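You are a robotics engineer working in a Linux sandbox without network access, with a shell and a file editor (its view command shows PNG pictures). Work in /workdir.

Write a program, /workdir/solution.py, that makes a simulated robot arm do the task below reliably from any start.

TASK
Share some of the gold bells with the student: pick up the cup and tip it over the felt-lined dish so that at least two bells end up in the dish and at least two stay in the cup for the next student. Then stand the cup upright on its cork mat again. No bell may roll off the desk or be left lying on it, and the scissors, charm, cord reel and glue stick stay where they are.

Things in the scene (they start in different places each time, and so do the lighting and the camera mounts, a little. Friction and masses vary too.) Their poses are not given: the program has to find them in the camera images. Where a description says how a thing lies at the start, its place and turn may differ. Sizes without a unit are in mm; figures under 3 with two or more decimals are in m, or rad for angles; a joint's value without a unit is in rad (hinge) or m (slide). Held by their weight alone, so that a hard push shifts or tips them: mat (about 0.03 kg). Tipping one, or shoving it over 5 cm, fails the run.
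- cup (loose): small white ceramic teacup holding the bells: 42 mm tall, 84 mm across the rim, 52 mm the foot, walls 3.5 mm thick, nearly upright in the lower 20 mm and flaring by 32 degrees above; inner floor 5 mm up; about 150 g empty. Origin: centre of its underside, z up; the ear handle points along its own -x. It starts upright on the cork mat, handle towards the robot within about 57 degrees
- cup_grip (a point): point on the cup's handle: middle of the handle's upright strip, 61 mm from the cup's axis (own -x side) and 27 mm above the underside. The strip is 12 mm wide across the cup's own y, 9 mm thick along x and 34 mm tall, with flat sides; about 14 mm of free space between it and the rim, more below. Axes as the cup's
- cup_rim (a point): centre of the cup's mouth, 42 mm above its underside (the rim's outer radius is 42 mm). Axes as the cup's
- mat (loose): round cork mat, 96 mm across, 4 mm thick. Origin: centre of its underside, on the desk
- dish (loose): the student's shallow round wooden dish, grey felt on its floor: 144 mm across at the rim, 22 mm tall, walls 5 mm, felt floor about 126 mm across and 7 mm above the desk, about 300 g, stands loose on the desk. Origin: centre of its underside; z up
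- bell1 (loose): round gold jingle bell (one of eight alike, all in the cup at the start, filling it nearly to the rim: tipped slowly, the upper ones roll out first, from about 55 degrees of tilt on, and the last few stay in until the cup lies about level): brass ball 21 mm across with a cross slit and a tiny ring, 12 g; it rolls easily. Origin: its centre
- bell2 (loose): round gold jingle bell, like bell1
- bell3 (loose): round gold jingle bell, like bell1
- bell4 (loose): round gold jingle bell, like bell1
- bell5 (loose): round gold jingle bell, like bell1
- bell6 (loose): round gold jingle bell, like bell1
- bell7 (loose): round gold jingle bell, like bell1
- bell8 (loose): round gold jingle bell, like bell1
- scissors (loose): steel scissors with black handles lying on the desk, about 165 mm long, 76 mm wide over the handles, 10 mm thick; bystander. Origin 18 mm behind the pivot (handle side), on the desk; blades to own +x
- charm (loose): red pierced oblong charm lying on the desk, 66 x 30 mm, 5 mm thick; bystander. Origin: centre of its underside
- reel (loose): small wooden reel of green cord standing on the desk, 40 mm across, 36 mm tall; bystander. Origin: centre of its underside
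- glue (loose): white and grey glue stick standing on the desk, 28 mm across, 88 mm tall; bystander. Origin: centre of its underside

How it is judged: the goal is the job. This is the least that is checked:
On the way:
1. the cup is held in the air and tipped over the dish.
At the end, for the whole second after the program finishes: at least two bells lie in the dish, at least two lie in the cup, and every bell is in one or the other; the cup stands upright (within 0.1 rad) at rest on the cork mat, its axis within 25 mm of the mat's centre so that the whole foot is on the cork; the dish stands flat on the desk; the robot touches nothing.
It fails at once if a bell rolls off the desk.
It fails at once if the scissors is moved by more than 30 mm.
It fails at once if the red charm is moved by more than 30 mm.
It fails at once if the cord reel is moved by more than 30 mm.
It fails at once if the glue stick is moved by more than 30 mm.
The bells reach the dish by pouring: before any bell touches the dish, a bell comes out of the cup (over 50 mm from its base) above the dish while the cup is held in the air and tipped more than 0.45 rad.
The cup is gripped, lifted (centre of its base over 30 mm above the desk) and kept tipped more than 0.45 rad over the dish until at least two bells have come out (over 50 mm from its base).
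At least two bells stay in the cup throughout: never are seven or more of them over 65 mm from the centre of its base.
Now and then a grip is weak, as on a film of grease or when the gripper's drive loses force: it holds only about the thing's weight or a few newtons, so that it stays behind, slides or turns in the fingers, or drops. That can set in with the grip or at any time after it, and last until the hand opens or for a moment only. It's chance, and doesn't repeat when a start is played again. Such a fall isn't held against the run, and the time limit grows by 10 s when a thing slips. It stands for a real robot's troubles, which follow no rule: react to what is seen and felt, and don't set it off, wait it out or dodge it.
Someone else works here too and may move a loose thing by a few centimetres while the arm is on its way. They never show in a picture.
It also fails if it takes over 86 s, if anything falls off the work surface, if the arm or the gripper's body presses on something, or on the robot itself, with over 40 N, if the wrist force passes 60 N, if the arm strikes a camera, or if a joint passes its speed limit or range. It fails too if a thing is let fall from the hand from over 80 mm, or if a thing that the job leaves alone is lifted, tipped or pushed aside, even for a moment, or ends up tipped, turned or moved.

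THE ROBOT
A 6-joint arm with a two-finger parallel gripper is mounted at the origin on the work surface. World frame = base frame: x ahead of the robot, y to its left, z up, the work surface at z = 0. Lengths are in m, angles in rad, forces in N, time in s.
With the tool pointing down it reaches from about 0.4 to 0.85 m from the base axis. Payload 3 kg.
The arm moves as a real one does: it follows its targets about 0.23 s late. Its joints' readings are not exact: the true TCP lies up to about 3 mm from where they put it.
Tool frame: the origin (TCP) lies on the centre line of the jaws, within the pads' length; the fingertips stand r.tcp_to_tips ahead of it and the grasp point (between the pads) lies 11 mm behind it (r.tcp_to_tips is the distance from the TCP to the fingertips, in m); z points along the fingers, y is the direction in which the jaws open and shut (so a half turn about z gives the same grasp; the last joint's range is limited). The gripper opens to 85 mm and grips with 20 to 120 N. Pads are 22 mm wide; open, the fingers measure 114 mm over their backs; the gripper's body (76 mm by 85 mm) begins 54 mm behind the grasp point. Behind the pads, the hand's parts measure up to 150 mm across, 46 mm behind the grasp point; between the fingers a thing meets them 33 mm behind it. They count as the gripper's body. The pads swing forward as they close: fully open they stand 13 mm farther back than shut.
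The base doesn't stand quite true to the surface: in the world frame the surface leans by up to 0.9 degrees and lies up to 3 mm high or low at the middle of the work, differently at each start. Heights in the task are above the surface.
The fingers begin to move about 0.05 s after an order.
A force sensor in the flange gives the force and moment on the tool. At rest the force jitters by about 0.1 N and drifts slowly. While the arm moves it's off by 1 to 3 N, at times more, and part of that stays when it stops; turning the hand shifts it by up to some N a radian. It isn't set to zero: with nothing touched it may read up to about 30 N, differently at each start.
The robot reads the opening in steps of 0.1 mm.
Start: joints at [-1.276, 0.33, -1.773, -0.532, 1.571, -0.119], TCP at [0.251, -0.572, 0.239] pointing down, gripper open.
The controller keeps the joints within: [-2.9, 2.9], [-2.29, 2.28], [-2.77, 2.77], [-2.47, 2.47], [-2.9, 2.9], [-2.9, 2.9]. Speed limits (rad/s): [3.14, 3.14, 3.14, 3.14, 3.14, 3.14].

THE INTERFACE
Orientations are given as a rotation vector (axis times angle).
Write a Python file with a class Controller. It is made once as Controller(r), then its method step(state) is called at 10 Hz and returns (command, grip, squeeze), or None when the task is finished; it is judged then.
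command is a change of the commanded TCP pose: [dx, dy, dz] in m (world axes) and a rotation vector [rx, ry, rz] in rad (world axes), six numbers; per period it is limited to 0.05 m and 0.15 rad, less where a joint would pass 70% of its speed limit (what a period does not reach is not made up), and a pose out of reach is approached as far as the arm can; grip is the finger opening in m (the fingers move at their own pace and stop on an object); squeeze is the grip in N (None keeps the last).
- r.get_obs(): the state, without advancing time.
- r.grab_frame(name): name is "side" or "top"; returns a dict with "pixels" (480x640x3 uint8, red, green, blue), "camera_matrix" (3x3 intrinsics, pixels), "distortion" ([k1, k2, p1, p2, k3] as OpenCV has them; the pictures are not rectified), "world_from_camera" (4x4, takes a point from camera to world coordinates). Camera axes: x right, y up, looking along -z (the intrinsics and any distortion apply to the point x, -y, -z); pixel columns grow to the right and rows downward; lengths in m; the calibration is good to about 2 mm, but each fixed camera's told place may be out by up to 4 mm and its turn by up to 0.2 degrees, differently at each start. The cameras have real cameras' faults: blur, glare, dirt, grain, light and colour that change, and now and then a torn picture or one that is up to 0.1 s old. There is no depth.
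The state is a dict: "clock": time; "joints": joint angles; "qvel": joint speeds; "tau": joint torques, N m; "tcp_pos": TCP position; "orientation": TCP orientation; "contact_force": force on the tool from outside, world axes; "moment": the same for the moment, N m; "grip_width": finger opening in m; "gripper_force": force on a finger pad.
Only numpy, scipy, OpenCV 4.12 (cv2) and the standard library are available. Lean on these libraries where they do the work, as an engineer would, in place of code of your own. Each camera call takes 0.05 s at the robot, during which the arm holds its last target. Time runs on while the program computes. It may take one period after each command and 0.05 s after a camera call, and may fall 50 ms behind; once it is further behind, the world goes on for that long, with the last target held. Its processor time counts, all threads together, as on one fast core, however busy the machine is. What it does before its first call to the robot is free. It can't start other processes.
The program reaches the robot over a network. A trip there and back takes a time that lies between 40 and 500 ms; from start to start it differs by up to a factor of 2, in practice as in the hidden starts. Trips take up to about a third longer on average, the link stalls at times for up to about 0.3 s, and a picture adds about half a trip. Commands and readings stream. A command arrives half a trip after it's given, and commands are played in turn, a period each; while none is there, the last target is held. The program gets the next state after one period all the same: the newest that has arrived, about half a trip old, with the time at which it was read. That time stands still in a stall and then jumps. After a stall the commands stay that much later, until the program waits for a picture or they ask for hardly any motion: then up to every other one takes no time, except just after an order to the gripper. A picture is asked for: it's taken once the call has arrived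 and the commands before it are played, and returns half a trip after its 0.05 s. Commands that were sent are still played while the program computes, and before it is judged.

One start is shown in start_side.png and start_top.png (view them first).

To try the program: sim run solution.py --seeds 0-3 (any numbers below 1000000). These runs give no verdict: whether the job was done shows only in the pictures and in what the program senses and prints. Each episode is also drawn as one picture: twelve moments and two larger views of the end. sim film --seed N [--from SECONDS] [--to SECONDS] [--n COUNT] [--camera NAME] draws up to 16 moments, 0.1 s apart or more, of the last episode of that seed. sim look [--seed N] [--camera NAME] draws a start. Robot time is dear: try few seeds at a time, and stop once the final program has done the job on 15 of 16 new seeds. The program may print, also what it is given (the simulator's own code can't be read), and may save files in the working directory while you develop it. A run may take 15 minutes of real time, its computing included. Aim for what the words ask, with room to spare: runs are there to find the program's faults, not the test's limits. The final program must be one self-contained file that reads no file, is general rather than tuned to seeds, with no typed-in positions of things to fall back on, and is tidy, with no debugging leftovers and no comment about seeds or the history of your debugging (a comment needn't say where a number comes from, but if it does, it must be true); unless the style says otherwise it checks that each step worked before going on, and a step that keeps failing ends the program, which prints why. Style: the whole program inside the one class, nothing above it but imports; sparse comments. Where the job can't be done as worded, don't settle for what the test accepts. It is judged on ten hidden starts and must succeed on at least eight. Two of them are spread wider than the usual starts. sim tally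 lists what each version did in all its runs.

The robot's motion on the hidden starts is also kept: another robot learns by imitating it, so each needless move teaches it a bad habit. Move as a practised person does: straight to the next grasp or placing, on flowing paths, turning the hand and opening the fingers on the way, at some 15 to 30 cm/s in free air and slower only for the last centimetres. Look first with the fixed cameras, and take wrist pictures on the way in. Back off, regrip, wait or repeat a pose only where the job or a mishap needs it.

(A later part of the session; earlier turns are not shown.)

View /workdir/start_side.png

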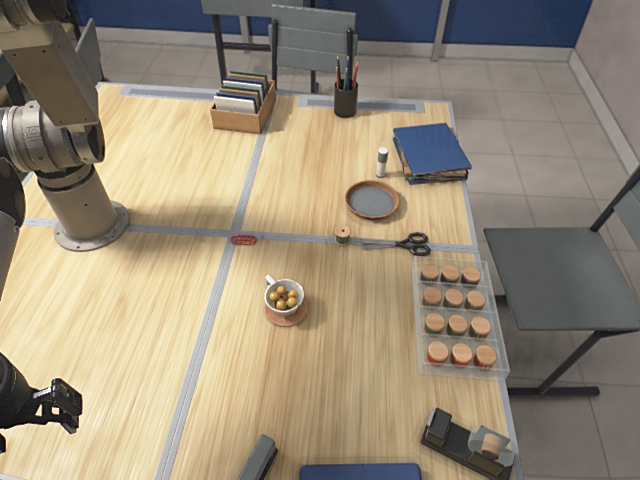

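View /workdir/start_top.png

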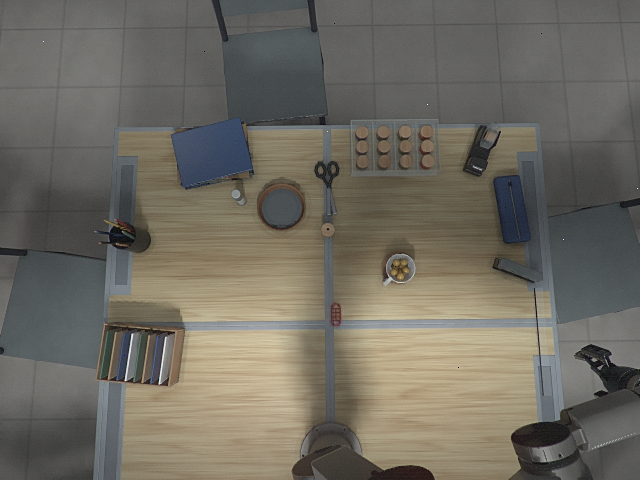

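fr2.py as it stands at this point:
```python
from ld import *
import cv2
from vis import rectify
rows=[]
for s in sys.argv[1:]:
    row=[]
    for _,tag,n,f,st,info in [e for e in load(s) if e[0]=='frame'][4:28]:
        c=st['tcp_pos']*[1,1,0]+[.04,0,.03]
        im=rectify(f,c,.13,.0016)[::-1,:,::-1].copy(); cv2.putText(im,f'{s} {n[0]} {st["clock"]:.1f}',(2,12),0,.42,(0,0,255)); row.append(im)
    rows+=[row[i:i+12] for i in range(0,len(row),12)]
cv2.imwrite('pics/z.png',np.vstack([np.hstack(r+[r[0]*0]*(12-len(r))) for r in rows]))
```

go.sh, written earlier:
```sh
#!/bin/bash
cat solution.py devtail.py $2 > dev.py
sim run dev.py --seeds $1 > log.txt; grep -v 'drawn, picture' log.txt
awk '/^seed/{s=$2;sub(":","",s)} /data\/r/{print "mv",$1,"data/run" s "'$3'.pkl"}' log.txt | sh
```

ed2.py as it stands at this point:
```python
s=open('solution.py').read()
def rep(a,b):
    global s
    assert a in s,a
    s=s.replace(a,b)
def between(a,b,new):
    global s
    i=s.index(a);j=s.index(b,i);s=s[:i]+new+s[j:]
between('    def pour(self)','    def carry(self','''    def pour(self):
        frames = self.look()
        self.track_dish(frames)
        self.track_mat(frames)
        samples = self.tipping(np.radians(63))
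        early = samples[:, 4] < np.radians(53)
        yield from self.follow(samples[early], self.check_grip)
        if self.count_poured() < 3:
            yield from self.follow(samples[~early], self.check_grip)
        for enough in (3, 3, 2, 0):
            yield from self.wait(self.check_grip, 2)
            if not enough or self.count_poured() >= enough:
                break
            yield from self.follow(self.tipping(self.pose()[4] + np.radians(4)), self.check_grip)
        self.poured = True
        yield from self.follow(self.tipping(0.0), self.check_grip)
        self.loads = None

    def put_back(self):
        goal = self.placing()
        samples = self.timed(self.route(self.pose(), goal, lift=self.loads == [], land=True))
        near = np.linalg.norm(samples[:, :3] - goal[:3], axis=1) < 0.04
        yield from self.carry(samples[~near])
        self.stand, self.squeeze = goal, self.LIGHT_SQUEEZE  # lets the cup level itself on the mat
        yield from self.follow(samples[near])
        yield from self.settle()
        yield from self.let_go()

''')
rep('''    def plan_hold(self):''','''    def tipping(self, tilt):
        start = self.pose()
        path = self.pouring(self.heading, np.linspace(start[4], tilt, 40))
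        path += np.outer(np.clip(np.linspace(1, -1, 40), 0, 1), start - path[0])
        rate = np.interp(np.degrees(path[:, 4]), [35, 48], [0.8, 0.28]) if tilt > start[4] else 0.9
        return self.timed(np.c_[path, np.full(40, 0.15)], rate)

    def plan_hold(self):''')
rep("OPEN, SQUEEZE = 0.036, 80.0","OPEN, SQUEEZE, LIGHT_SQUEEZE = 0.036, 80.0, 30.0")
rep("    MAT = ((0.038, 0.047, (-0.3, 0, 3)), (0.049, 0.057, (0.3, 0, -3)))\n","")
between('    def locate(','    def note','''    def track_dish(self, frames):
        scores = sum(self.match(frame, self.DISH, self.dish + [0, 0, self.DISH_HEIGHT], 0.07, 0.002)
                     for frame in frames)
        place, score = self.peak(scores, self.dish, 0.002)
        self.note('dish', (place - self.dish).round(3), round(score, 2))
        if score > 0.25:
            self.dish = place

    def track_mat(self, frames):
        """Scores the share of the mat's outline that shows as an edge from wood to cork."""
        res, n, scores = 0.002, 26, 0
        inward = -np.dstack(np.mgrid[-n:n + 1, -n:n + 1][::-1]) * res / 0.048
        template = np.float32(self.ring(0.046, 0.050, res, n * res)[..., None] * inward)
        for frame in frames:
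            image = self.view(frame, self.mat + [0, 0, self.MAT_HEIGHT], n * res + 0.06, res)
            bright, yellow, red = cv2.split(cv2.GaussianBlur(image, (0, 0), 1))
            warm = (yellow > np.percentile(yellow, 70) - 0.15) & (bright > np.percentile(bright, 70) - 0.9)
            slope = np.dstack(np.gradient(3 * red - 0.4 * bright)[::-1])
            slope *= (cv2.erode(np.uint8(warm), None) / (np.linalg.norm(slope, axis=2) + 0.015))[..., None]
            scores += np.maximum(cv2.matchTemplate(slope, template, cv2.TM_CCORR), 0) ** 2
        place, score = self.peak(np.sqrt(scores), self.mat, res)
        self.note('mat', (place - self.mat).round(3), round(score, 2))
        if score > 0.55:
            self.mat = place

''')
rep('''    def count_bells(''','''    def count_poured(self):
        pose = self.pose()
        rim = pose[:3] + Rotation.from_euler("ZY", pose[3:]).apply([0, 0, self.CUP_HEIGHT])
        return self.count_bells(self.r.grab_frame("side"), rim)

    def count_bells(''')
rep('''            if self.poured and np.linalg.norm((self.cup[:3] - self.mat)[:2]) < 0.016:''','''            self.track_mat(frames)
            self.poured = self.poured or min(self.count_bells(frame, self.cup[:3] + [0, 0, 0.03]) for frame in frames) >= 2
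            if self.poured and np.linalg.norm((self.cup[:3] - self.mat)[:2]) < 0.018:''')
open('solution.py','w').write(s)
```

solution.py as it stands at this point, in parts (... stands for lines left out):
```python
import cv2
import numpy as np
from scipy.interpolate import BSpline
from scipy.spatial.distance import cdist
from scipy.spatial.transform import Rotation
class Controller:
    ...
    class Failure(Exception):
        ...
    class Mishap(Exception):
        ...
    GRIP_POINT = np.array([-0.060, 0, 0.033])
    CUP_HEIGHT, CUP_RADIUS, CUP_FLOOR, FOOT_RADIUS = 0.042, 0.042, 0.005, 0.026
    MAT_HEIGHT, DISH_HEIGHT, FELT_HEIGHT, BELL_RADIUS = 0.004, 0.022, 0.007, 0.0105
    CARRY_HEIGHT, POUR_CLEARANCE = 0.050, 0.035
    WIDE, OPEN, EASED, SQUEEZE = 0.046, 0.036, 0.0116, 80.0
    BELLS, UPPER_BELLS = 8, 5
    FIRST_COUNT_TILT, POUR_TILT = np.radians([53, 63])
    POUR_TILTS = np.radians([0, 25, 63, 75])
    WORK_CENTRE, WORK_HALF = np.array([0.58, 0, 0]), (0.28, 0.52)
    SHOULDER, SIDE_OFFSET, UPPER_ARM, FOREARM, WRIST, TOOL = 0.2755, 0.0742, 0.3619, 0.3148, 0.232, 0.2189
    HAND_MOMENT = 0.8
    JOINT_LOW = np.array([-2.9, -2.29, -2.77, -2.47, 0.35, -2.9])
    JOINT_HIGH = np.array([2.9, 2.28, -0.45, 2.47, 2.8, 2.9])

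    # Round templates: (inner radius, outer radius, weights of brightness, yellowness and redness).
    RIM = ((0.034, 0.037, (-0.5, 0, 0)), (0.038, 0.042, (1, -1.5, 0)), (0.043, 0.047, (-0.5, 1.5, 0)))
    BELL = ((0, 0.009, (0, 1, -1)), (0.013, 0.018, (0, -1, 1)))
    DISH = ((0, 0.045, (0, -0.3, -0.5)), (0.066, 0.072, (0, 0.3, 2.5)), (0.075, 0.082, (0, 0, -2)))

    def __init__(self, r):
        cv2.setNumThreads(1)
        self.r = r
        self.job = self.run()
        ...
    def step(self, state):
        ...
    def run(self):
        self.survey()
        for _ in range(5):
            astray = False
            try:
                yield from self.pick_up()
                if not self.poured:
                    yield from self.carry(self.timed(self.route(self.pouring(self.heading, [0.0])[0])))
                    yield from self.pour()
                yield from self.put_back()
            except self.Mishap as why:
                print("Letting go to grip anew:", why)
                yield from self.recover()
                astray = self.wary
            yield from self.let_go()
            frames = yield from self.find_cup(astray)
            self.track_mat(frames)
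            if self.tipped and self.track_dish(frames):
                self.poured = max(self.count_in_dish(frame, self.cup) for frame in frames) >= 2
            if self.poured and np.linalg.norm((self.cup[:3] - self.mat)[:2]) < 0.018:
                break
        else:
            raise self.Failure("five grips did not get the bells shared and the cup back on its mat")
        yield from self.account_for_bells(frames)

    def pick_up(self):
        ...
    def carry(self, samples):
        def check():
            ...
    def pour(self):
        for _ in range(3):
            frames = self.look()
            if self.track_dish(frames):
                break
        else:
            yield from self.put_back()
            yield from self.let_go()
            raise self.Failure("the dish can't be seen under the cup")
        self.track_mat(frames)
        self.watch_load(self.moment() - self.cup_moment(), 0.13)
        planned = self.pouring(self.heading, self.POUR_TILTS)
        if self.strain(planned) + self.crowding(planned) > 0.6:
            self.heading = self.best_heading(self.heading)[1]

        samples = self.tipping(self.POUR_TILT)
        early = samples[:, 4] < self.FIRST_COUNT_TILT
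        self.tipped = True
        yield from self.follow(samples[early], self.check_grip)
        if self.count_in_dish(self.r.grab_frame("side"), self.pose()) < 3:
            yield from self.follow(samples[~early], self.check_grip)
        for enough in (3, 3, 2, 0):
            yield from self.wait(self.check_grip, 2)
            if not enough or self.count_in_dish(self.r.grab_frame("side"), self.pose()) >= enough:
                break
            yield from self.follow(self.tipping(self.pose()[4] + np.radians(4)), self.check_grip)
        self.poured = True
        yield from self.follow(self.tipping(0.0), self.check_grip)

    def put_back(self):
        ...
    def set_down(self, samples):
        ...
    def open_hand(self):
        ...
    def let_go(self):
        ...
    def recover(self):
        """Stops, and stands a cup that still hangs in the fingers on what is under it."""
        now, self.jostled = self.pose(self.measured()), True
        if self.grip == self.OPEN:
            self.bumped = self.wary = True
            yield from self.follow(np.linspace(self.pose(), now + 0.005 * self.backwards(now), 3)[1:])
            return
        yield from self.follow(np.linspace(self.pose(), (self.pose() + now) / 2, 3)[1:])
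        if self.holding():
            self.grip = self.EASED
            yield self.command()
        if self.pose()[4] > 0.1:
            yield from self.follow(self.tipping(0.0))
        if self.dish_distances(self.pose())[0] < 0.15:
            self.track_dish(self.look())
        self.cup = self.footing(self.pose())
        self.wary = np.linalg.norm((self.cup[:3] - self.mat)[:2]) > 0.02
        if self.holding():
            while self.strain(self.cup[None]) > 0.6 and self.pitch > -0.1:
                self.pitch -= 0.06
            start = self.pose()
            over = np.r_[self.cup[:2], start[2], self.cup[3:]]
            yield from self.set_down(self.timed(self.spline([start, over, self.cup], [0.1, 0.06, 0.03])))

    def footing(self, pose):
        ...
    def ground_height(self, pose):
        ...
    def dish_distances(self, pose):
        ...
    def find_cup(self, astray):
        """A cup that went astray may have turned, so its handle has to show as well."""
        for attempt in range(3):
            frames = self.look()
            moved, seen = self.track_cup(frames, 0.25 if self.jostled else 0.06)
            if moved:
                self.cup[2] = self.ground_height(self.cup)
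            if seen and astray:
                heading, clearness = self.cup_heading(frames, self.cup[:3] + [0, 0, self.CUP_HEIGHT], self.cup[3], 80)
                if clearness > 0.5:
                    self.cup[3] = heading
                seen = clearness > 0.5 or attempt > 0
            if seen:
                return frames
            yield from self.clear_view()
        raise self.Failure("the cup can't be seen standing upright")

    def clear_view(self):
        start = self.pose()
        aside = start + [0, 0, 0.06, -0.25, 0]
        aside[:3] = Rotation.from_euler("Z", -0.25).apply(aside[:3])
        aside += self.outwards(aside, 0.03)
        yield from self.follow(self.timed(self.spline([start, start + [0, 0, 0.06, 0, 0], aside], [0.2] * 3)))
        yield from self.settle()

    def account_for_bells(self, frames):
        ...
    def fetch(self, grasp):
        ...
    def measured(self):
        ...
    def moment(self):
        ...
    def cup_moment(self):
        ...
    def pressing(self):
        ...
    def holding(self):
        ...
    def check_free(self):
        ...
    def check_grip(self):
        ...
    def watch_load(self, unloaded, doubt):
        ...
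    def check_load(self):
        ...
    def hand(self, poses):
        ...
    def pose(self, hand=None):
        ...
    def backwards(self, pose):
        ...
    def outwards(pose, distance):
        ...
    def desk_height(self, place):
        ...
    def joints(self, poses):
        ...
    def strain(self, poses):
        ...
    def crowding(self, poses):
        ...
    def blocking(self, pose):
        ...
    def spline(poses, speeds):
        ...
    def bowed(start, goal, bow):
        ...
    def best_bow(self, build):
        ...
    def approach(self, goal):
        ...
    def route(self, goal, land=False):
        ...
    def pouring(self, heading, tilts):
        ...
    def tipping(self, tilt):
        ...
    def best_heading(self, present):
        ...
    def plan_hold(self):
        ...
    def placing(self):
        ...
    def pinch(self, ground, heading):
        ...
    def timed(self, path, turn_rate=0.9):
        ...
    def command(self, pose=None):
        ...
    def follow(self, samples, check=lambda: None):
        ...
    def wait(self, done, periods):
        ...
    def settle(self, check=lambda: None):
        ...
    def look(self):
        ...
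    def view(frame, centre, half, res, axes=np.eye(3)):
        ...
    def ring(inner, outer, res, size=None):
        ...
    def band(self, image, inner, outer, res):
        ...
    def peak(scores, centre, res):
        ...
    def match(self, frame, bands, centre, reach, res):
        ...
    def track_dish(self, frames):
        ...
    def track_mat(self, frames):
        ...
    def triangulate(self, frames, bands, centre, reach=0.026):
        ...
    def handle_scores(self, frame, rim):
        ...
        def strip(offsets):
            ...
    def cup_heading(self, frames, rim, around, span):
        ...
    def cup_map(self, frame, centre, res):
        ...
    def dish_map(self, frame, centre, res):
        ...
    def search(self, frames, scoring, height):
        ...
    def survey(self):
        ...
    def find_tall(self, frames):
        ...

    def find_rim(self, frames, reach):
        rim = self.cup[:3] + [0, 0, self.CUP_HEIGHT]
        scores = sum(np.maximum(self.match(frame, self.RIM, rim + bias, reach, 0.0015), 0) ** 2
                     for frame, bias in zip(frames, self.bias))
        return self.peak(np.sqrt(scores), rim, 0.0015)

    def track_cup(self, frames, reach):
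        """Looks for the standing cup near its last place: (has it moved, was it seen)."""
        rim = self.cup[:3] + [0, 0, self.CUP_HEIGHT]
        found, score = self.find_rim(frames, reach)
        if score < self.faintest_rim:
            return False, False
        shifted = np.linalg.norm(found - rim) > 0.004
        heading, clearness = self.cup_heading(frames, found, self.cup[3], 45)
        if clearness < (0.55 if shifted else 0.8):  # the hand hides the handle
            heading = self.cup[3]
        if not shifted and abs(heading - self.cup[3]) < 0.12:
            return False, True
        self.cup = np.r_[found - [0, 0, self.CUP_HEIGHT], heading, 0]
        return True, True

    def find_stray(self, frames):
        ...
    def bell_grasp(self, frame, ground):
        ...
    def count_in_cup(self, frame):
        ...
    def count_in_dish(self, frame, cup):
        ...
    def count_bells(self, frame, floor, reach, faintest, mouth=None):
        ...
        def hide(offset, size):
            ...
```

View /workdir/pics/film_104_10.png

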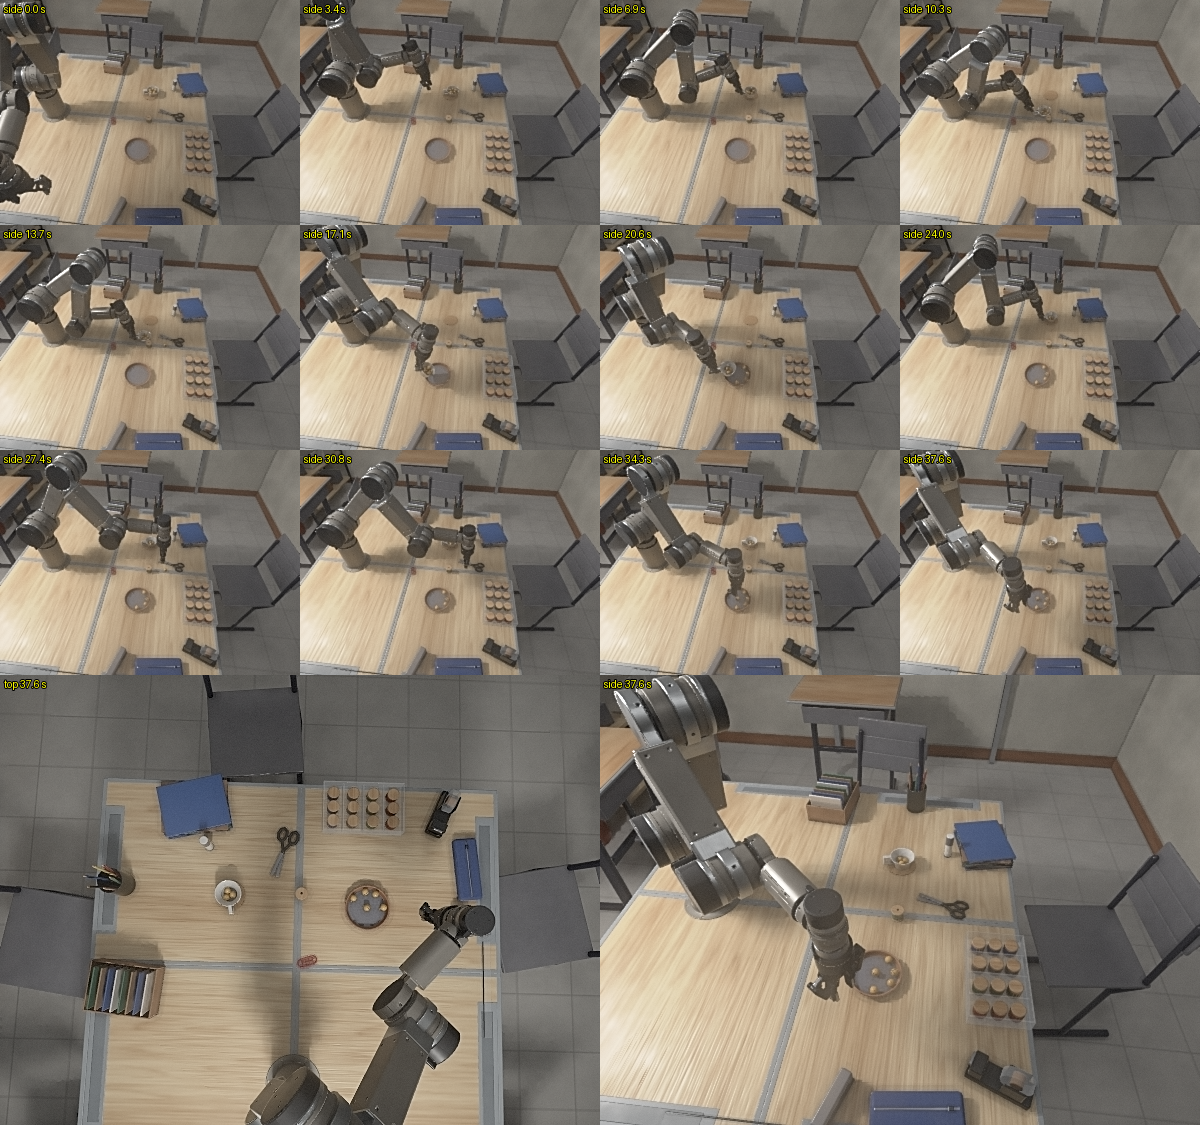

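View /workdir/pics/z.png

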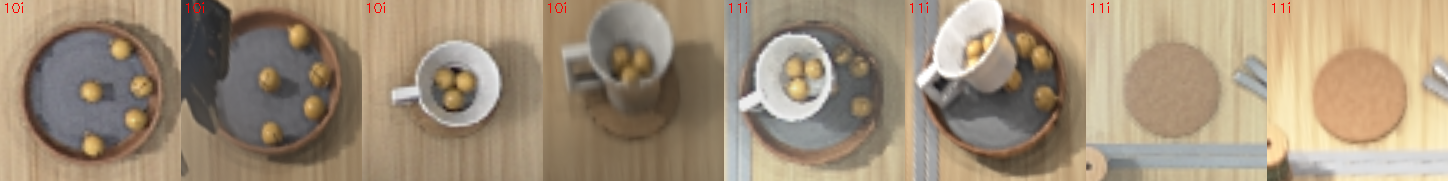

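```bash
cd /workdir && cat ld.py devtail.py | head -70; cat > rimd.py <<'EOF'
from ld import *
import solution
for name in sys.argv[1:]:
    L=load(name);F=[e for e in L if e[0]=='frame']
    class R:
        k=0
        def grab_frame(s,n): s.k+=1; return F[s.k-1][3]
        def get_obs(s): return None
    c=solution.Controller(R()); c.survey(); info=L[-1][-1]
    print(name,'faint',c.faintest_rim)
    for i in range(len(F)-1):
        if F[i][2]=='top' and F[i+1][2]=='side':
            fr=[F[i][3],F[i+1][3]]
            c.cup=np.r_[info['dish']+[0,0,.007],info['cup'][3],0]
            p,sc=c.find_rim(fr,0.045)
            print(' ',round(F[i][1],1),p.round(3),round(sc,3),np.round(c.cup_heading(fr,p,c.cup[3],80),2))
EOF
python3 rimd.py 11i 10i 200 201 202 203 204 205
```

```text
import pickle,sys,numpy as np
np.set_printoptions(precision=3,suppress=True,linewidth=220)
def load(s):
    f=open(f'data/run{s}.pkl','rb');o=[]
    try:
        while 1:o.append(pickle.load(f))
    except EOFError:return o
if __name__=='__main__':
    a,b=(float(x) for x in (sys.argv[2:4] or (0,99)));t=0
    for e in load(sys.argv[1]):
        if e[0]=='frame':
            if a<=t<=b:print('   frame',e[2])
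            continue
        _,tag,st,tp,v,m,cpu,info=e;t=st['clock']
        if a<=t<=b:print(f"{t:5.2f} {tag[:30]:30}",(v[:3]*1e3).round().astype(int),np.degrees(v[3:]).round().astype(int),f"lag{np.linalg.norm(st['tcp_pos']-tp)*1e3:3.0f} m{m:6.3f} fz{st['contact_force'][2]:5.1f} w{st['grip_width']*1e3:4.1f} g{st['gripper_force']:3.0f}",f'cpu{cpu:.2f}' if cpu>.04 else '')

import pickle as _pk, os as _os, time as _tm
_Base = Controller
class _R:
    def __init__(s, r, o): s.r=r; s.o=o
    def __getattr__(s, k): return getattr(s.r, k)
    def grab_frame(s, n):
        f=s.r.grab_frame(n); s.o.put(('frame', s.o.where(), n, f, s.r.get_obs(), s.o.info())); return f
class Controller(_Base):
    def __init__(s, r):
        super().__init__(_R(r, s)); s.fn='data/r%d_%d.pkl'%(_os.getpid(),_tm.time()%1e5); s.f=open(s.fn,'wb'); print(s.fn); s.tag='start'
    def note(s,*a): print(' ',round(s.state['clock'],1),*a)
    def where(s): return s.tag
    def info(s): return {k:np.copy(getattr(s,k)) for k in('cup','dish','mat','pitch','heading','bias','tall') if getattr(s,k,None) is not None}
    def put(s, x): _pk.dump(x, s.f); s.f.flush()
    def step(s, st):
        t=_tm.process_time(); c=super().step(st); t=_tm.process_time()-t
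        g=s.job; n=[]
        while g is not None and getattr(g,'gi_frame',None): n.append(g.gi_code.co_name); g=g.gi_yieldfrom
        s.tag='/'.join(n[1:])
        s.put(('state', s.tag, st, s.target[0], s.pose(), s.__dict__.pop('step_size',0), t, s.info()))
        if c is None: print({k:np.round(v,3).tolist() for k,v in s.info().items() if k not in('bias','tall')})
        return s.inject(c, st)
    def inject(s, c, st): return c
11i faint 0.25
Traceback (most recent call last):
  File "/workdir/rimd.py", line 16, in <module>
    print(' ',round(F[i][1],1),p.round(3),round(sc,3),np.round(c.cup_heading(fr,p,c.cup[3],80),2))
              ~~~~~^^^^^^^^^^^
TypeError: type str doesn't define __round__ method
```

```bash
cd /workdir && sed -i 's/round(F\[i\]\[1\],1)/F[i][1]/' rimd.py && python3 rimd.py 11i 10i 200 201 202 203 204 205
```

```text
11i faint 0.25
  start [ 0.416 -0.248  0.047] 0.143 [-0.54  0.12]
  pick_up/follow [ 0.416 -0.248  0.047] 0.151 [-0.54  0.1 ]
  carry/follow [ 0.383 -0.218  0.047] 0.226 [1.66 0.51]
  recover/follow [ 0.445 -0.176  0.047] 0.201 [0.52 0.33]
  let_go/follow [ 0.422 -0.254  0.047] 0.194 [-0.17  0.37]
  find_cup/clear_view/settle/wait [ 0.422 -0.256  0.047] 0.204 [-0.68  0.56]
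  find_cup/clear_view/settle/wait [ 0.422 -0.254  0.047] 0.195 [-0.66  0.53]
10i faint 0.25
  start [ 0.549 -0.226  0.05 ] 0.185 [1.24 0.09]
  pick_up/follow [ 0.545 -0.227  0.05 ] 0.187 [1.31 0.12]
  let_go/follow [ 0.549 -0.226  0.05 ] 0.186 [0.  0.1]
  pick_up/follow [ 0.545 -0.227  0.05 ] 0.186 [1.29 0.11]
  carry/follow [ 0.501 -0.211  0.05 ] 0.193 [0.28 0.49]
  let_go/follow [ 0.543 -0.229  0.05 ] 0.202 [1.34 0.22]
  account_for_bells/fetch/clear_view/settle/wait [ 0.543 -0.229  0.05 ] 0.18 [1.4  0.19]
Traceback (most recent call last):
  File "/workdir/rimd.py", line 4, in <module>
    L=load(name);F=[e for e in L if e[0]=='frame']
  File "/workdir/ld.py", line 4, in load
    f=open(f'data/run{s}.pkl','rb');o=[]
FileNotFoundError: [Errno 2] No such file or directory: 'data/run200.pkl'
```

```bash
cd /workdir && ls data | grep run | tr '\n' ' '; cat > rimd2.py <<'EOF'
from ld import *
import solution
T=((0.032,0.041,(1,-1,0)),(0.045,0.052,(-1,0,0)))
for name in sys.argv[1:]:
    L=load(name);F=[e for e in L if e[0]=='frame']
    class R:
        k=0
        def grab_frame(s,n): s.k+=1; return F[s.k-1][3]
        def get_obs(s): return None
    c=solution.Controller(R()); c.survey(); info=L[-1][-1]
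    print(name,'faint',c.faintest_rim)
    for i in range(len(F)-1):
        if F[i][2]=='top' and F[i+1][2]=='side':
            fr=[F[i][3],F[i+1][3]]
            rim=info['dish']+[0,0,.049]
            sc=sum(c.match(f,T,rim+b,.04,.0015) for f,b in zip(fr,c.bias))
            p,s=c.peak(sc,rim,.0015)
            print(' ',F[i][1][:20],p.round(3),round(s,3),np.round(c.cup_heading(fr,p,info['cup'][3],80),2))
EOF
python3 rimd2.py 11i 10i
```

```text
run0.pkl run1.pkl run10.pkl run100.pkl run101.pkl run102.pkl run103.pkl run104.pkl run105.pkl run106.pkl run107.pkl run10i.pkl run11.pkl run11i.pkl run1i.pkl run2.pkl run209.pkl run209i.pkl run24.pkl run28.pkl run2i.pkl run3.pkl run31.pkl run39.pkl run3i.pkl run4.pkl run40.pkl run5.pkl run5i.pkl run6.pkl run6i.pkl run7.pkl run7i.pkl run8.pkl run9.pkl run9i.pkl 11i faint 0.25
  start [ 0.422 -0.227  0.047] 0.725 [1.26 0.05]
  pick_up/follow [ 0.422 -0.227  0.047] 0.641 [-0.58  0.06]
  carry/follow [ 0.434 -0.224  0.047] 0.445 [1.24 0.32]
  recover/follow [ 0.43  -0.211  0.047] 0.255 [-0.72  0.07]
  let_go/follow [ 0.407 -0.199  0.047] 0.795 [0.56 0.57]
  find_cup/clear_view/ [ 0.407 -0.199  0.047] 1.077 [0.49 1.05]
  find_cup/clear_view/ [ 0.407 -0.199  0.047] 1.092 [0.49 0.98]
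10i faint 0.25
  start [ 0.543 -0.227  0.05 ] 0.905 [1.33 0.15]
  pick_up/follow [ 0.543 -0.227  0.05 ] 0.892 [1.33 0.12]
  let_go/follow [ 0.543 -0.227  0.05 ] 0.901 [1.33 0.11]
  pick_up/follow [ 0.543 -0.227  0.05 ] 0.899 [1.33 0.12]
  carry/follow [ 0.551 -0.226  0.05 ] 0.633 [0.12 0.56]
  let_go/follow [ 0.542 -0.227  0.05 ] 0.837 [1.36 0.22]
  account_for_bells/fe [ 0.545 -0.227  0.05 ] 0.781 [1.33 0.15]
```

```bash
cd /workdir && sed -i 's/^T=.*/T=((0,0.018,(0,1,0)),(0.030,0.041,(1,-1,0)),(0.045,0.052,(-1,0,0)))/' rimd2.py && python3 rimd2.py 11i 10i 1i 2i 3i 5i 6i 7i 9i 100 101 103 104 105| awk '/faint/{print;next}{print}' | cut -c1-80
```

```text
11i faint 0.25
  start [ 0.422 -0.227  0.047] 0.271 [1.26 0.05]
  pick_up/follow [ 0.421 -0.227  0.047] 0.201 [-0.61  0.08]
  carry/follow [ 0.406 -0.23   0.047] 0.325 [0.91 0.27]
  recover/follow [ 0.457 -0.188  0.047] 0.317 [1.64 0.43]
  let_go/follow [ 0.409 -0.199  0.047] 0.782 [0.56 0.56]
  find_cup/clear_view/ [ 0.409 -0.199  0.047] 1.062 [0.47 1.12]
  find_cup/clear_view/ [ 0.409 -0.199  0.047] 1.061 [0.47 1.05]
10i faint 0.25
  start [ 0.543 -0.227  0.05 ] 0.308 [1.33 0.15]
  pick_up/follow [ 0.543 -0.227  0.05 ] 0.291 [1.33 0.12]
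  let_go/follow [ 0.543 -0.227  0.05 ] 0.299 [1.33 0.11]
  pick_up/follow [ 0.543 -0.227  0.05 ] 0.299 [1.33 0.12]
  carry/follow [ 0.506 -0.209  0.05 ] 0.46 [0.26 0.51]
  let_go/follow [ 0.542 -0.227  0.05 ] 0.238 [1.36 0.22]
  account_for_bells/fe [ 0.545 -0.227  0.05 ] 0.392 [1.33 0.15]
1i faint 0.25
  start [0.61  0.326 0.042] 0.207 [0.49 0.16]
  pick_up/follow [0.61  0.326 0.042] 0.204 [0.49 0.14]
  let_go/follow [0.611 0.326 0.042] 0.206 [0.49 0.12]
  pick_up/follow [0.61  0.326 0.042] 0.204 [0.49 0.15]
  carry/follow [0.592 0.377 0.042] 0.203 [-1.1   0.43]
  let_go/follow [0.605 0.321 0.042] 0.301 [0.58 0.14]
2i faint 0.25
  start [ 0.549 -0.131  0.048] 0.265 [-0.37  0.23]
  pick_up/follow [ 0.549 -0.131  0.048] 0.281 [-0.51  0.23]
  let_go/follow [ 0.564 -0.14   0.048] 0.291 [-0.45  0.24]
  pick_up/follow [ 0.564 -0.14   0.048] 0.289 [-0.44  0.15]
  carry/follow [ 0.564 -0.138  0.048] 0.204 [-1.62  0.36]
  let_go/follow [ 0.565 -0.14   0.048] 0.238 [-0.38  0.22]
3i faint 0.25
  start [0.519 0.144 0.045] 0.292 [-0.66  0.14]
  pick_up/follow [0.519 0.142 0.045] 0.292 [-0.35  0.16]
  let_go/follow [0.519 0.144 0.045] 0.292 [-0.66  0.13]
  pick_up/follow [0.519 0.144 0.045] 0.295 [-0.68  0.12]
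  carry/follow [0.491 0.183 0.045] 0.355 [0.09 0.48]
  let_go/follow [0.54  0.141 0.045] 0.269 [0.14 0.54]
5i faint 0.25
  start [0.645 0.128 0.048] 0.302 [0.03 0.09]
  pick_up/follow [0.645 0.128 0.048] 0.305 [0.52 0.06]
  carry/follow [0.617 0.148 0.048] 0.233 [-1.06  0.3 ]
  let_go/follow [0.648 0.128 0.048] 0.24 [-1.43  0.45]
  pick_up/follow [0.648 0.128 0.048] 0.229 [-1.45  0.39]
  let_go/follow [0.632 0.125 0.048] 0.218 [-0.79  0.17]
6i faint 0.25
  start [ 0.679 -0.142  0.047] 0.348 [-0.02  0.2 ]
  pick_up/follow [ 0.679 -0.142  0.047] 0.387 [-0.54  0.19]
  carry/follow [ 0.679 -0.142  0.047] 0.392 [-1.06  0.48]
  let_go/follow [ 0.676 -0.142  0.047] 0.365 [-0.02  0.16]
  let_go/follow [ 0.676 -0.142  0.047] 0.361 [0.59 0.18]
  let_go/follow [ 0.676 -0.142  0.047] 0.358 [0.63 0.15]
7i faint 0.25
  start [0.481 0.252 0.049] 0.355 [0.93 0.13]
  pick_up/follow [0.481 0.25  0.049] 0.337 [-0.47  0.1 ]
  carry_to_dish/carry [0.443 0.27  0.049] 0.163 [-0.33  0.71]
  put_back/carry [0.446 0.261 0.049] 0.717 [-0.3  0.5]
  put_back/carry [0.479 0.25  0.049] 0.275 [1.05 0.21]
  recover/let_go/follo [0.479 0.25  0.049] 0.281 [-0.51  0.15]
  pick_up/follow [0.479 0.25  0.049] 0.277 [0.94 0.12]
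  put_back/let_go/foll [0.481 0.25  0.049] 0.296 [0.96 0.1 ]
9i faint 0.25
  start [0.477 0.043 0.048] 0.278 [-0.3   0.21]
  pick_up/follow [0.471 0.046 0.048] 0.327 [-0.65  0.15]
  let_go/follow [0.484 0.041 0.048] 0.623 [-1.38  1.26]
  pick_up/follow [0.486 0.04  0.048] 0.641 [-1.36  1.34]
  carry/follow [0.46  0.034 0.048] 0.299 [-2.55  0.2 ]
  let_go/follow [0.466 0.037 0.048] 0.467 [0.16 0.12]
100 faint 0.25
  start [ 0.654 -0.216  0.048] 0.269 [1.17 0.19]
  pick_up/follow [ 0.654 -0.216  0.048] 0.384 [-0.75  0.13]
  carry/follow [ 0.629 -0.211  0.048] 0.662 [1.03 0.24]
  let_go/follow [ 0.654 -0.214  0.048] 0.342 [-0.7   0.21]
101 faint 0.25
  start [0.54  0.144 0.044] 0.136 [1.5  0.06]
  pick_up/follow [0.542 0.145 0.044] 0.089 [-0.93  0.07]
  carry/follow [0.503 0.163 0.044] 0.459 [-1.24  0.49]
  let_go/follow [0.537 0.142 0.044] 0.101 [1.27 0.12]
103 faint 0.25
  start [0.553 0.182 0.047] 0.267 [-0.98  0.1 ]
  pick_up/follow [0.553 0.182 0.047] 0.277 [-0.65  0.16]
  carry/follow [0.561 0.164 0.047] 0.364 [-0.31  0.76]
  let_go/follow [0.55  0.165 0.047] 0.159 [-0.86  0.18]
104 faint 0.25
  start [ 0.608 -0.044  0.047] 0.315 [-0.63  0.09]
  pick_up/follow [ 0.606 -0.044  0.047] 0.335 [1.03 0.12]
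  carry/follow [ 0.573 -0.026  0.047] 0.437 [0.38 0.63]
  let_go/follow [ 0.605 -0.044  0.047] 0.237 [-0.66  0.13]
105 faint 0.25
  start [ 0.47  -0.146  0.046] 0.266 [-0.7   0.07]
  pick_up/follow [ 0.492 -0.128  0.046] 0.279 [-0.68  0.08]
  carry/follow [ 0.482 -0.077  0.046] 0.348 [-1.27  0.49]
  let_go/follow [ 0.492 -0.129  0.046] 0.216 [-0.49  0.11]
```

```bash
cd /workdir && cat > ed16.py <<'EOF'
exec(open('ed2.py').read().split("between('    def pour")[0])
rep("""    BELL = ((0, 0.009""","""    RIM_OVER_FELT = ((0, 0.018, (0, 1, 0)), (0.030, 0.041, (1, -1, 0)), (0.045, 0.052, (-1, 0, 0)))
    BELL = ((0, 0.009""")
rep("""    def track_cup(self, frames, reach):
""","""    def find_rim_in_dish(self, frames):
        rim = self.dish + [0, 0, self.FELT_HEIGHT + self.CUP_HEIGHT]
        scores = sum(self.match(frame, self.RIM_OVER_FELT, rim + bias, 0.04, 0.0015)
                     for frame, bias in zip(frames, self.bias))
        found, score = self.peak(scores, rim, 0.0015)
        return found if score > 0.58 else None

    def track_cup(self, frames, reach):
""")
rep("""        if score < self.faintest_rim:
            return False, False
""","""        if score < self.faintest_rim:
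            found = self.find_rim_in_dish(frames) if self.jostled else None
        if found is None:
            return False, False
""")
open('solution.py','w').write(s)
EOF
python3 ed16.py && awk 'length>120' solution.py; ./go.sh 11 inj.py i
```

```text
seed 11: ran (35.76 s, 0.44 s of it while the program computed)
  peaks (forces smoothed over 0.04 s; joint_speed as a share of its limit): {'wrist_N': 30.18, 'joint_speed': 0.48}
  printed:
    data/r2509_25556.pkl
      INJECT ('put_back', 6, 99, 0, 0.0125) 13.3 [ 0.479 -0.16   0.048  0.629  0.   ]
    Letting go to grip anew: the handle is not between the fingers
    Letting go to grip anew: the fingers ran into something
    The cup is back on its mat; 5 bells are seen in the dish and 3 in the cup.
    {'cup': [0.589, 0.065, 0.002, 0.332, 0.0], 'dish': [0.422, -0.218, -0.002], 'mat': [0.589, 0.065, -0.001], 'pitch': 0.384}
1 run
```

```bash
cd /workdir && python3 ld.py 11i 13 27 | cut -c1-140; python3 fr2.py 11i
```

View /workdir/pics/z.png

```text
13.07 put_back/carry/follow          [ 446 -195   48] [39  0] lag 74 m 0.000 fz -9.7 w10.3 g 79 
13.18 put_back/carry/follow          [ 463 -178   48] [38  0] lag 84 m 0.000 fz -9.3 w10.3 g 79 
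13.28 put_back/carry/follow          [ 479 -160   48] [36  0] lag 90 m 0.000 fz -8.9 w10.3 g 79 
13.38 put_back/carry/follow          [ 494 -142   48] [34  0] lag 92 m 0.000 fz-11.3 w10.9 g 53 
13.47 recover/follow                 [ 483 -155   48] [35  0] lag 51 m 0.000 fz -8.8 w12.4 g  0 
13.57 recover/follow                 [ 473 -168   48] [37  0] lag 10 m 0.000 fz -7.9 w12.4 g  0 
   frame top
   frame side
13.68 let_go/open_hand/wait          [ 473 -168   48] [37  0] lag  8 m 0.000 fz -8.7 w12.4 g  0 
14.00 let_go/open_hand/wait          [ 473 -168   48] [37  0] lag  5 m 0.000 fz -8.0 w13.1 g  0 
14.10 let_go/follow                  [ 472 -168   50] [37  0] lag  4 m 0.000 fz -7.6 w27.1 g  0 
14.20 let_go/follow                  [ 471 -169   55] [37  0] lag  8 m 0.000 fz -7.8 w35.9 g  0 
14.30 let_go/follow                  [ 468 -171   62] [37  0] lag 15 m 0.000 fz -8.5 w36.0 g  0 
14.40 let_go/follow                  [ 465 -174   73] [37  0] lag 24 m 0.000 fz -8.2 w36.0 g  0 
14.50 let_go/follow                  [ 461 -177   85] [37  0] lag 34 m 0.000 fz -8.5 w36.0 g  0 
14.60 let_go/follow                  [ 456 -180   99] [37  0] lag 42 m 0.000 fz -8.8 w36.0 g  0 
14.70 let_go/follow                  [ 453 -183  110] [37  0] lag 45 m 0.000 fz -7.4 w36.0 g  0 
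14.80 let_go/follow                  [ 450 -185  118] [37  0] lag 42 m 0.000 fz -8.3 w36.0 g  0 
14.90 let_go/follow                  [ 449 -186  122] [37  0] lag 34 m 0.000 fz -8.0 w36.0 g  0 
   frame top
   frame side
15.00 pick_up/follow                 [ 460 -183  134] [ 35 -22] lag 24 m 0.000 fz -8.4 w36.0 g  0 cpu0.13
15.43 pick_up/follow                 [ 462 -192  134] [ 33 -22] lag 11 m 0.000 fz -8.6 w36.0 g  0 
15.53 pick_up/follow                 [ 464 -203  134] [ 29 -21] lag 18 m 0.000 fz -8.8 w36.0 g  0 
15.62 pick_up/follow                 [ 463 -215  134] [ 24 -19] lag 22 m 0.000 fz -9.0 w36.0 g  0 
15.72 pick_up/follow                 [ 458 -221  134] [ 20 -16] lag 21 m 0.000 fz -6.9 w36.0 g  0 
15.82 pick_up/follow                 [ 451 -220  134] [ 17 -13] lag 20 m 0.000 fz -8.1 w36.0 g  0 
15.93 pick_up/follow                 [ 442 -216  133] [14 -8] lag 26 m 0.000 fz -7.6 w36.0 g  0 
16.02 pick_up/follow                 [ 432 -211  127] [12 -4] lag 34 m 0.000 fz -8.3 w36.0 g  0 
16.12 pick_up/follow                 [ 426 -208  115] [10 -1] lag 36 m 0.000 fz -8.9 w36.0 g  0 
16.23 pick_up/follow                 [ 424 -207  103] [9 0] lag 35 m 0.000 fz -8.6 w36.0 g  0 
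16.32 pick_up/follow                 [ 423 -206   93] [9 0] lag 33 m 0.000 fz -7.5 w36.0 g  0 
16.43 pick_up/follow                 [ 423 -206   84] [9 0] lag 34 m 0.000 fz -8.7 w36.0 g  0 
16.52 pick_up/follow                 [ 423 -206   76] [9 0] lag 37 m 0.000 fz -6.3 w36.0 g  0 
   frame top
   frame side
16.62 pick_up/follow                 [ 423 -206   69] [9 0] lag 35 m 0.000 fz -7.8 w36.0 g  0 
16.95 pick_up/follow                 [ 423 -206   63] [9 0] lag 19 m 0.000 fz -8.8 w36.0 g  0 
17.05 pick_up/follow                 [ 423 -206   57] [9 0] lag 21 m 0.000 fz -7.9 w36.0 g  0 
17.15 pick_up/follow                 [ 423 -206   52] [9 0] lag 22 m 0.000 fz -8.2 w36.0 g  0 
17.25 pick_up/follow                 [ 423 -206   47] [9 0] lag 21 m 0.000 fz -8.7 w36.0 g  0 
17.35 pick_up/follow                 [ 423 -206   42] [9 0] lag 20 m 0.000 fz -8.2 w36.0 g  0 
17.45 pick_up/follow                 [ 423 -206   38] [9 0] lag 18 m 0.000 fz -8.4 w36.0 g  0 
17.55 pick_up/follow                 [ 423 -206   34] [9 0] lag 17 m 0.000 fz -8.3 w36.0 g  0 
17.65 pick_up/follow                 [ 423 -206   31] [9 0] lag 16 m 0.000 fz -8.7 w36.0 g  0 
17.75 pick_up/follow                 [ 423 -206   28] [9 0] lag 14 m 0.000 fz -7.2 w36.0 g  0 
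17.85 pick_up/follow                 [ 423 -206   24] [9 0] lag 13 m 0.000 fz -7.7 w36.0 g  0 
17.95 pick_up/follow                 [ 423 -206   22] [9 0] lag 13 m 0.000 fz -8.0 w36.0 g  0 
18.05 pick_up/follow                 [ 423 -206   19] [9 0] lag 12 m 0.000 fz -8.4 w36.0 g  0 
18.15 pick_up/follow                 [ 423 -206   16] [9 0] lag 11 m 0.000 fz -8.6 w36.0 g  0 
18.25 pick_up/follow                 [ 423 -206   14] [9 0] lag 10 m 0.000 fz -8.6 w36.0 g  0 
18.35 pick_up/follow                 [ 423 -206   12] [9 0] lag 10 m 0.000 fz -8.3 w36.0 g  0 
18.45 pick_up/follow                 [ 423 -206    9] [9 0] lag  9 m 0.000 fz -9.4 w36.0 g  0 
18.55 pick_up/follow                 [ 423 -206    7] [9 0] lag  9 m 0.000 fz -8.4 w36.0 g  0 
18.65 pick_up/follow                 [ 423 -206    6] [9 0] lag  8 m 0.000 fz -8.2 w36.0 g  0 
18.75 pick_up/follow                 [ 423 -206    5] [9 0] lag  6 m 0.000 fz -7.3 w36.0 g  0 
18.85 pick_up/follow                 [ 423 -206    5] [9 0] lag  5 m 0.000 fz -7.7 w36.0 g  0 
18.95 pick_up/wait                   [ 423 -206    5] [9 0] lag  3 m 0.000 fz -7.9 w36.0 g  0 
19.05 pick_up/wait                   [ 423 -206    5] [9 0] lag  2 m 0.000 fz -8.2 w35.5 g  0 
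19.15 pick_up/wait                   [ 423 -206    5] [9 0] lag  1 m 0.000 fz -8.3 w21.5 g  0 
19.25 put_back/carry/follow          [ 423 -206    6] [9 0] lag  1 m 0.000 fz -8.4 w 8.3 g 76 
19.35 put_back/carry/follow          [ 423 -206   10] [9 0] lag  5 m 0.000 fz -7.7 w 8.1 g 74 
19.45 put_back/carry/follow          [ 423 -206   15] [9 0] lag 11 m 0.000 fz -7.8 w 8.1 g 74 
19.55 put_back/carry/follow          [ 424 -205   24] [9 0] lag 19 m 0.000 fz -8.7 w 8.1 g 74 
19.65 put_back/carry/follow          [ 425 -202   34] [9 0] lag 26 m 0.000 fz-10.6 w 8.1 g 75 
19.75 put_back/carry/follow          [ 429 -196   43] [9 0] lag 33 m 0.000 fz-12.3 w 8.0 g 74 
19.85 put_back/carry/follow          [ 436 -184   48] [10  0] lag 37 m 0.000 fz-12.3 w 8.0 g 74 
19.95 put_back/carry/follow          [ 446 -169   48] [10  0] lag 43 m 0.000 fz-11.4 w 8.0 g 74 
20.05 put_back/carry/follow          [ 456 -153   48] [11  0] lag 52 m 0.000 fz-10.0 w 8.0 g 75 
20.15 put_back/carry/follow          [ 466 -135   48] [12  0] lag 62 m 0.000 fz-10.4 w 8.0 g 75 
20.25 put_back/carry/follow          [ 478 -117   48] [12  0] lag 69 m 0.000 fz -8.4 w 8.0 g 75 
20.35 put_back/carry/follow          [490 -97  48] [13  0] lag 75 m 0.000 fz -9.2 w 8.0 g 74 
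20.45 put_back/carry/follow          [502 -77  48] [14  0] lag 79 m 0.000 fz-10.7 w 8.0 g 74 
20.55 put_back/carry/follow          [514 -57  48] [14  0] lag 82 m 0.000 fz-10.9 w 8.0 g 74 
20.65 put_back/carry/follow          [526 -37  48] [15  0] lag 83 m 0.000 fz-10.2 w 8.0 g 75 
20.75 put_back/carry/follow          [538 -18  49] [16  0] lag 83 m 0.000 fz-12.4 w 8.0 g 74 
20.85 put_back/carry/follow          [549   0  49] [17  0] lag 81 m 0.000 fz-10.8 w 8.0 g 74 
20.95 put_back/carry/follow          [559  16  49] [17  0] lag 78 m 0.000 fz-10.5 w 8.0 g 74 
21.05 put_back/carry/follow          [568  32  49] [18  0] lag 74 m 0.000 fz-10.7 w 8.0 g 74 
21.15 put_back/carry/follow          [576  45  49] [18  0] lag 68 m 0.000 fz -8.9 w 8.0 g 74 
21.25 put_back/carry/follow          [582  55  45] [19  0] lag 60 m 0.000 fz-10.6 w 8.0 g 75 
21.35 put_back/carry/follow          [585  60  37] [19  0] lag 49 m 0.000 fz-10.9 w 8.0 g 74 
21.45 put_back/set_down              [587  62  29] [19  0] lag 40 m 0.000 fz -9.3 w 8.0 g 75 
21.55 put_back/set_down              [588  64  23] [19  0] lag 33 m 0.000 fz-10.1 w 8.0 g 75 
21.65 put_back/set_down              [588  64  18] [19  0] lag 26 m 0.000 fz-11.3 w 8.0 g 75 
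21.75 put_back/set_down              [588  65  14] [19  0] lag 22 m 0.000 fz -9.6 w 8.0 g 74 
21.85 put_back/set_down              [588  65   9] [19  0] lag 19 m 0.000 fz -9.9 w 8.0 g 74 
21.95 put_back/set_down              [589  65   7] [19  0] lag 16 m 0.000 fz-10.0 w 8.0 g 74 
22.05 put_back/set_down              [589  65   4] [19  0] lag 13 m 0.000 fz-10.7 w 8.0 g 74 
22.15 put_back/set_down              [589  65   3] [19  0] lag 10 m 0.000 fz -9.9 w 8.0 g 74 
22.25 put_back/set_down              [589  65   2] [19  0] lag  8 m 0.000 fz-11.1 w 8.0 g 74 
22.35 put_back/set_down              [589  65   2] [19  0] lag  5 m 0.000 fz-10.3 w 8.0 g 74 
22.45 let_go/open_hand/wait          [589  65   2] [19  0] lag  3 m 0.000 fz -9.9 w 8.0 g 75 
22.55 let_go/open_hand/wait          [589  65   2] [19  0] lag  2 m 0.000 fz -9.4 w 8.6 g 61 
22.65 let_go/open_hand/wait          [589  65   2] [19  0] lag  1 m 0.000 fz -8.1 w22.7 g  0 
22.75 let_go/follow                  [589  65   4] [19  0] lag  1 m 0.000 fz -8.3 w35.6 g  0 
22.85 let_go/follow                  [589  65   9] [19  0] lag  6 m 0.000 fz -7.9 w36.0 g  0 
22.95 let_go/follow                  [589  65  17] [19  0] lag 14 m 0.000 fz -8.0 w36.0 g  0 
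23.05 let_go/follow                  [589  65  29] [19  0] lag 26 m 0.000 fz -8.8 w36.0 g  0 
23.15 let_go/follow                  [589  65  42] [19  0] lag 35 m 0.000 fz -8.4 w36.0 g  0 
23.25 let_go/follow                  [589  65  57] [19  0] lag 43 m 0.000 fz -8.8 w36.0 g  0 
23.35 let_go/follow                  [589  65  69] [19  0] lag 45 m 0.000 fz -8.2 w36.0 g  0 
23.45 let_go/follow                  [589  65  78] [19  0] lag 43 m 0.000 fz -8.5 w36.0 g  0 
23.55 let_go/follow                  [589  65  82] [19  0] lag 35 m 0.000 fz -9.4 w36.0 g  0 
   frame top
   frame side
23.65 pick_up/follow                 [571  65  75] [19 21] lag 22 m 0.000 fz -8.3 w36.0 g  0 cpu0.11
24.06 pick_up/follow                 [569  70  74] [19 19] lag 12 m 0.000 fz -9.0 w36.0 g  0 
24.16 pick_up/follow                 [568  73  73] [19 17] lag 16 m 0.000 fz -9.3 w36.0 g  0 
24.26 pick_up/follow                 [567  76  72] [19 13] lag 21 m 0.000 fz -9.7 w36.0 g  0 
24.36 pick_up/follow                 [566  78  72] [19 10] lag 24 m 0.000 fz -8.6 w36.0 g  0 
24.46 pick_up/follow                 [566  80  70] [19  6] lag 24 m 0.000 fz -7.0 w36.0 g  0 
   frame top
   frame side
24.56 pick_up/follow                 [566  82  68] [19  3] lag 25 m 0.000 fz -7.7 w36.0 g  0 
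24.88 pick_up/follow                 [568  84  60] [19  0] lag 22 m 0.000 fz -8.6 w36.0 g  0 
24.98 pick_up/follow                 [571  86  52] [19  0] lag 29 m 0.000 fz -7.8 w36.0 g  0 
25.08 pick_up/follow                 [574  86  45] [19  0] lag 31 m 0.000 fz -8.5 w36.0 g  0 
25.18 pick_up/follow                 [576  87  40] [19  0] lag 30 m 0.000 fz -7.4 w36.0 g  0 
25.28 pick_up/follow                 [578  88  35] [19  0] lag 26 m 0.000 fz -8.4 w36.0 g  0 
25.38 pick_up/follow                 [579  88  31] [19  0] lag 23 m 0.000 fz -8.5 w36.0 g  0 
25.48 pick_up/follow                 [581  89  28] [19  0] lag 21 m 0.000 fz -8.4 w36.0 g  0 
25.58 pick_up/follow                 [582  89  25] [19  0] lag 18 m 0.000 fz -7.2 w36.0 g  0 
25.68 pick_up/follow                 [583  90  22] [19  0] lag 16 m 0.000 fz -7.5 w36.0 g  0 
25.78 pick_up/follow                 [584  90  19] [19  0] lag 14 m 0.000 fz -7.6 w36.0 g  0 
25.88 pick_up/follow                 [585  90  16] [19  0] lag 12 m 0.000 fz -7.4 w36.0 g  0 
25.98 pick_up/follow                 [586  91  14] [19  0] lag 12 m 0.000 fz -5.4 w36.0 g  1 
26.08 pick_up/follow                 [587  91  12] [19  0] lag 11 m 0.000 fz -6.4 w36.0 g  1 
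26.18 pick_up/follow                 [588  91  10] [19  0] lag 10 m 0.000 fz -6.5 w36.0 g  1 
26.28 pick_up/follow                 [588  91   8] [19  0] lag  9 m 0.000 fz -6.7 w36.0 g  1 
26.38 recover/follow                 [587  90  14] [19  0] lag  2 m 0.000 fz  6.2 w36.0 g  8 
26.48 recover/follow                 [585  88  20] [19  0] lag  6 m 0.000 fz 20.5 w36.0 g 15 
26.58 let_go/follow                  [584  88  22] [19  0] lag  9 m 0.000 fz 18.7 w36.0 g 14 
26.68 let_go/follow                  [583  88  26] [19  0] lag 14 m 0.000 fz 10.2 w36.0 g 10 
26.78 let_go/follow                  [580  87  34] [19  0] lag 20 m 0.000 fz -8.6 w36.0 g  0 
26.88 let_go/follow                  [576  85  44] [19  0] lag 27 m 0.000 fz -9.0 w36.0 g  0 
26.98 let_go/follow                  [571  84  57] [19  0] lag 35 m 0.000 fz -8.9 w36.0 g  0
```

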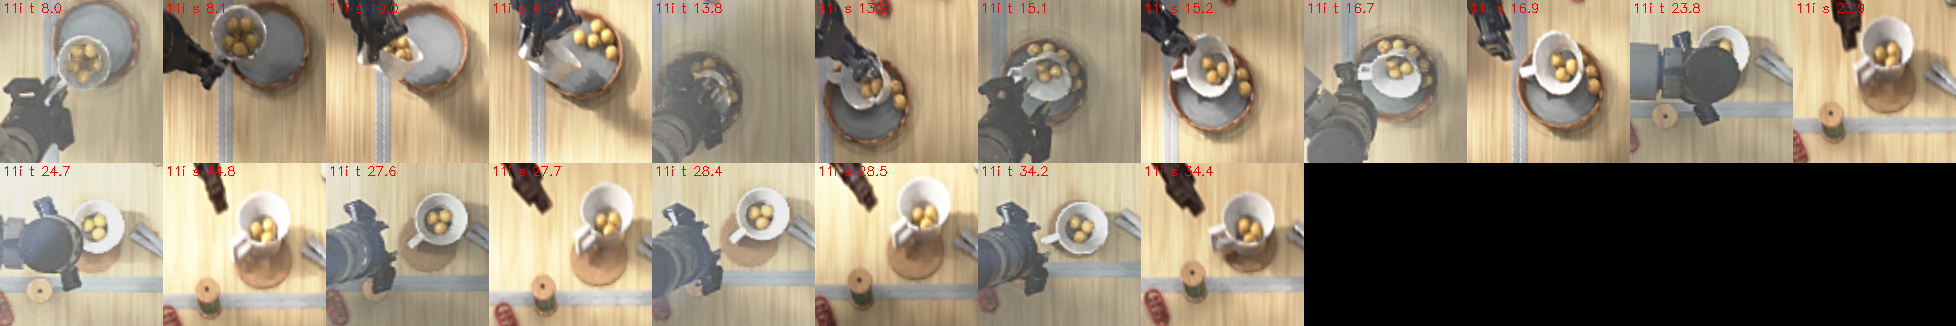

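```bash
cd /workdir && cat > ed17.py <<'EOF'
exec(open('ed2.py').read().split("between('    def pour")[0])
rep("""            if seen and astray:
""","""            self.track_mat(frames)
            if seen and (astray or not self.on_mat()):
""")
rep("seen = clearness > 0.5 or attempt > 0","seen = clearness > 0.8 or attempt > 0")
rep("""            frames = yield from self.find_cup(astray)
            self.track_mat(frames)
""","""            frames = yield from self.find_cup(astray)
""")
rep("if self.poured and np.linalg.norm((self.cup[:3] - self.mat)[:2]) < 0.018:","if self.poured and self.on_mat():")
rep("""    def clear_view(self):
""","""    def on_mat(self):
        return np.linalg.norm(self.cup[:2] - self.mat[:2]) < 0.018

    def clear_view(self):
""")
rep("self.wary = np.linalg.norm((self.cup[:3] - self.mat)[:2]) > 0.02","self.wary = not self.on_mat()")
open('solution.py','w').write(s)
EOF
python3 ed17.py && awk 'length>120' solution.py; ./go.sh 11 inj.py i
```

```text
seed 11: ran (41.38 s, 0.6 s of it while the program computed)
  peaks (forces smoothed over 0.04 s; joint_speed as a share of its limit): {'wrist_N': 5.94, 'joint_speed': 0.43}
  printed:
    data/r4393_25626.pkl
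      INJECT ('put_back', 6, 99, 0, 0.0125) 13.3 [ 0.479 -0.16   0.048  0.629  0.   ]
    Letting go to grip anew: the handle is not between the fingers
    The cup is back on its mat; 5 bells are seen in the dish and 3 in the cup.
    {'cup': [0.589, 0.067, 0.002, 0.332, 0.0], 'dish': [0.422, -0.218, -0.002], 'mat': [0.589, 0.067, -0.001], 'pitch': 0.384}
1 run
```

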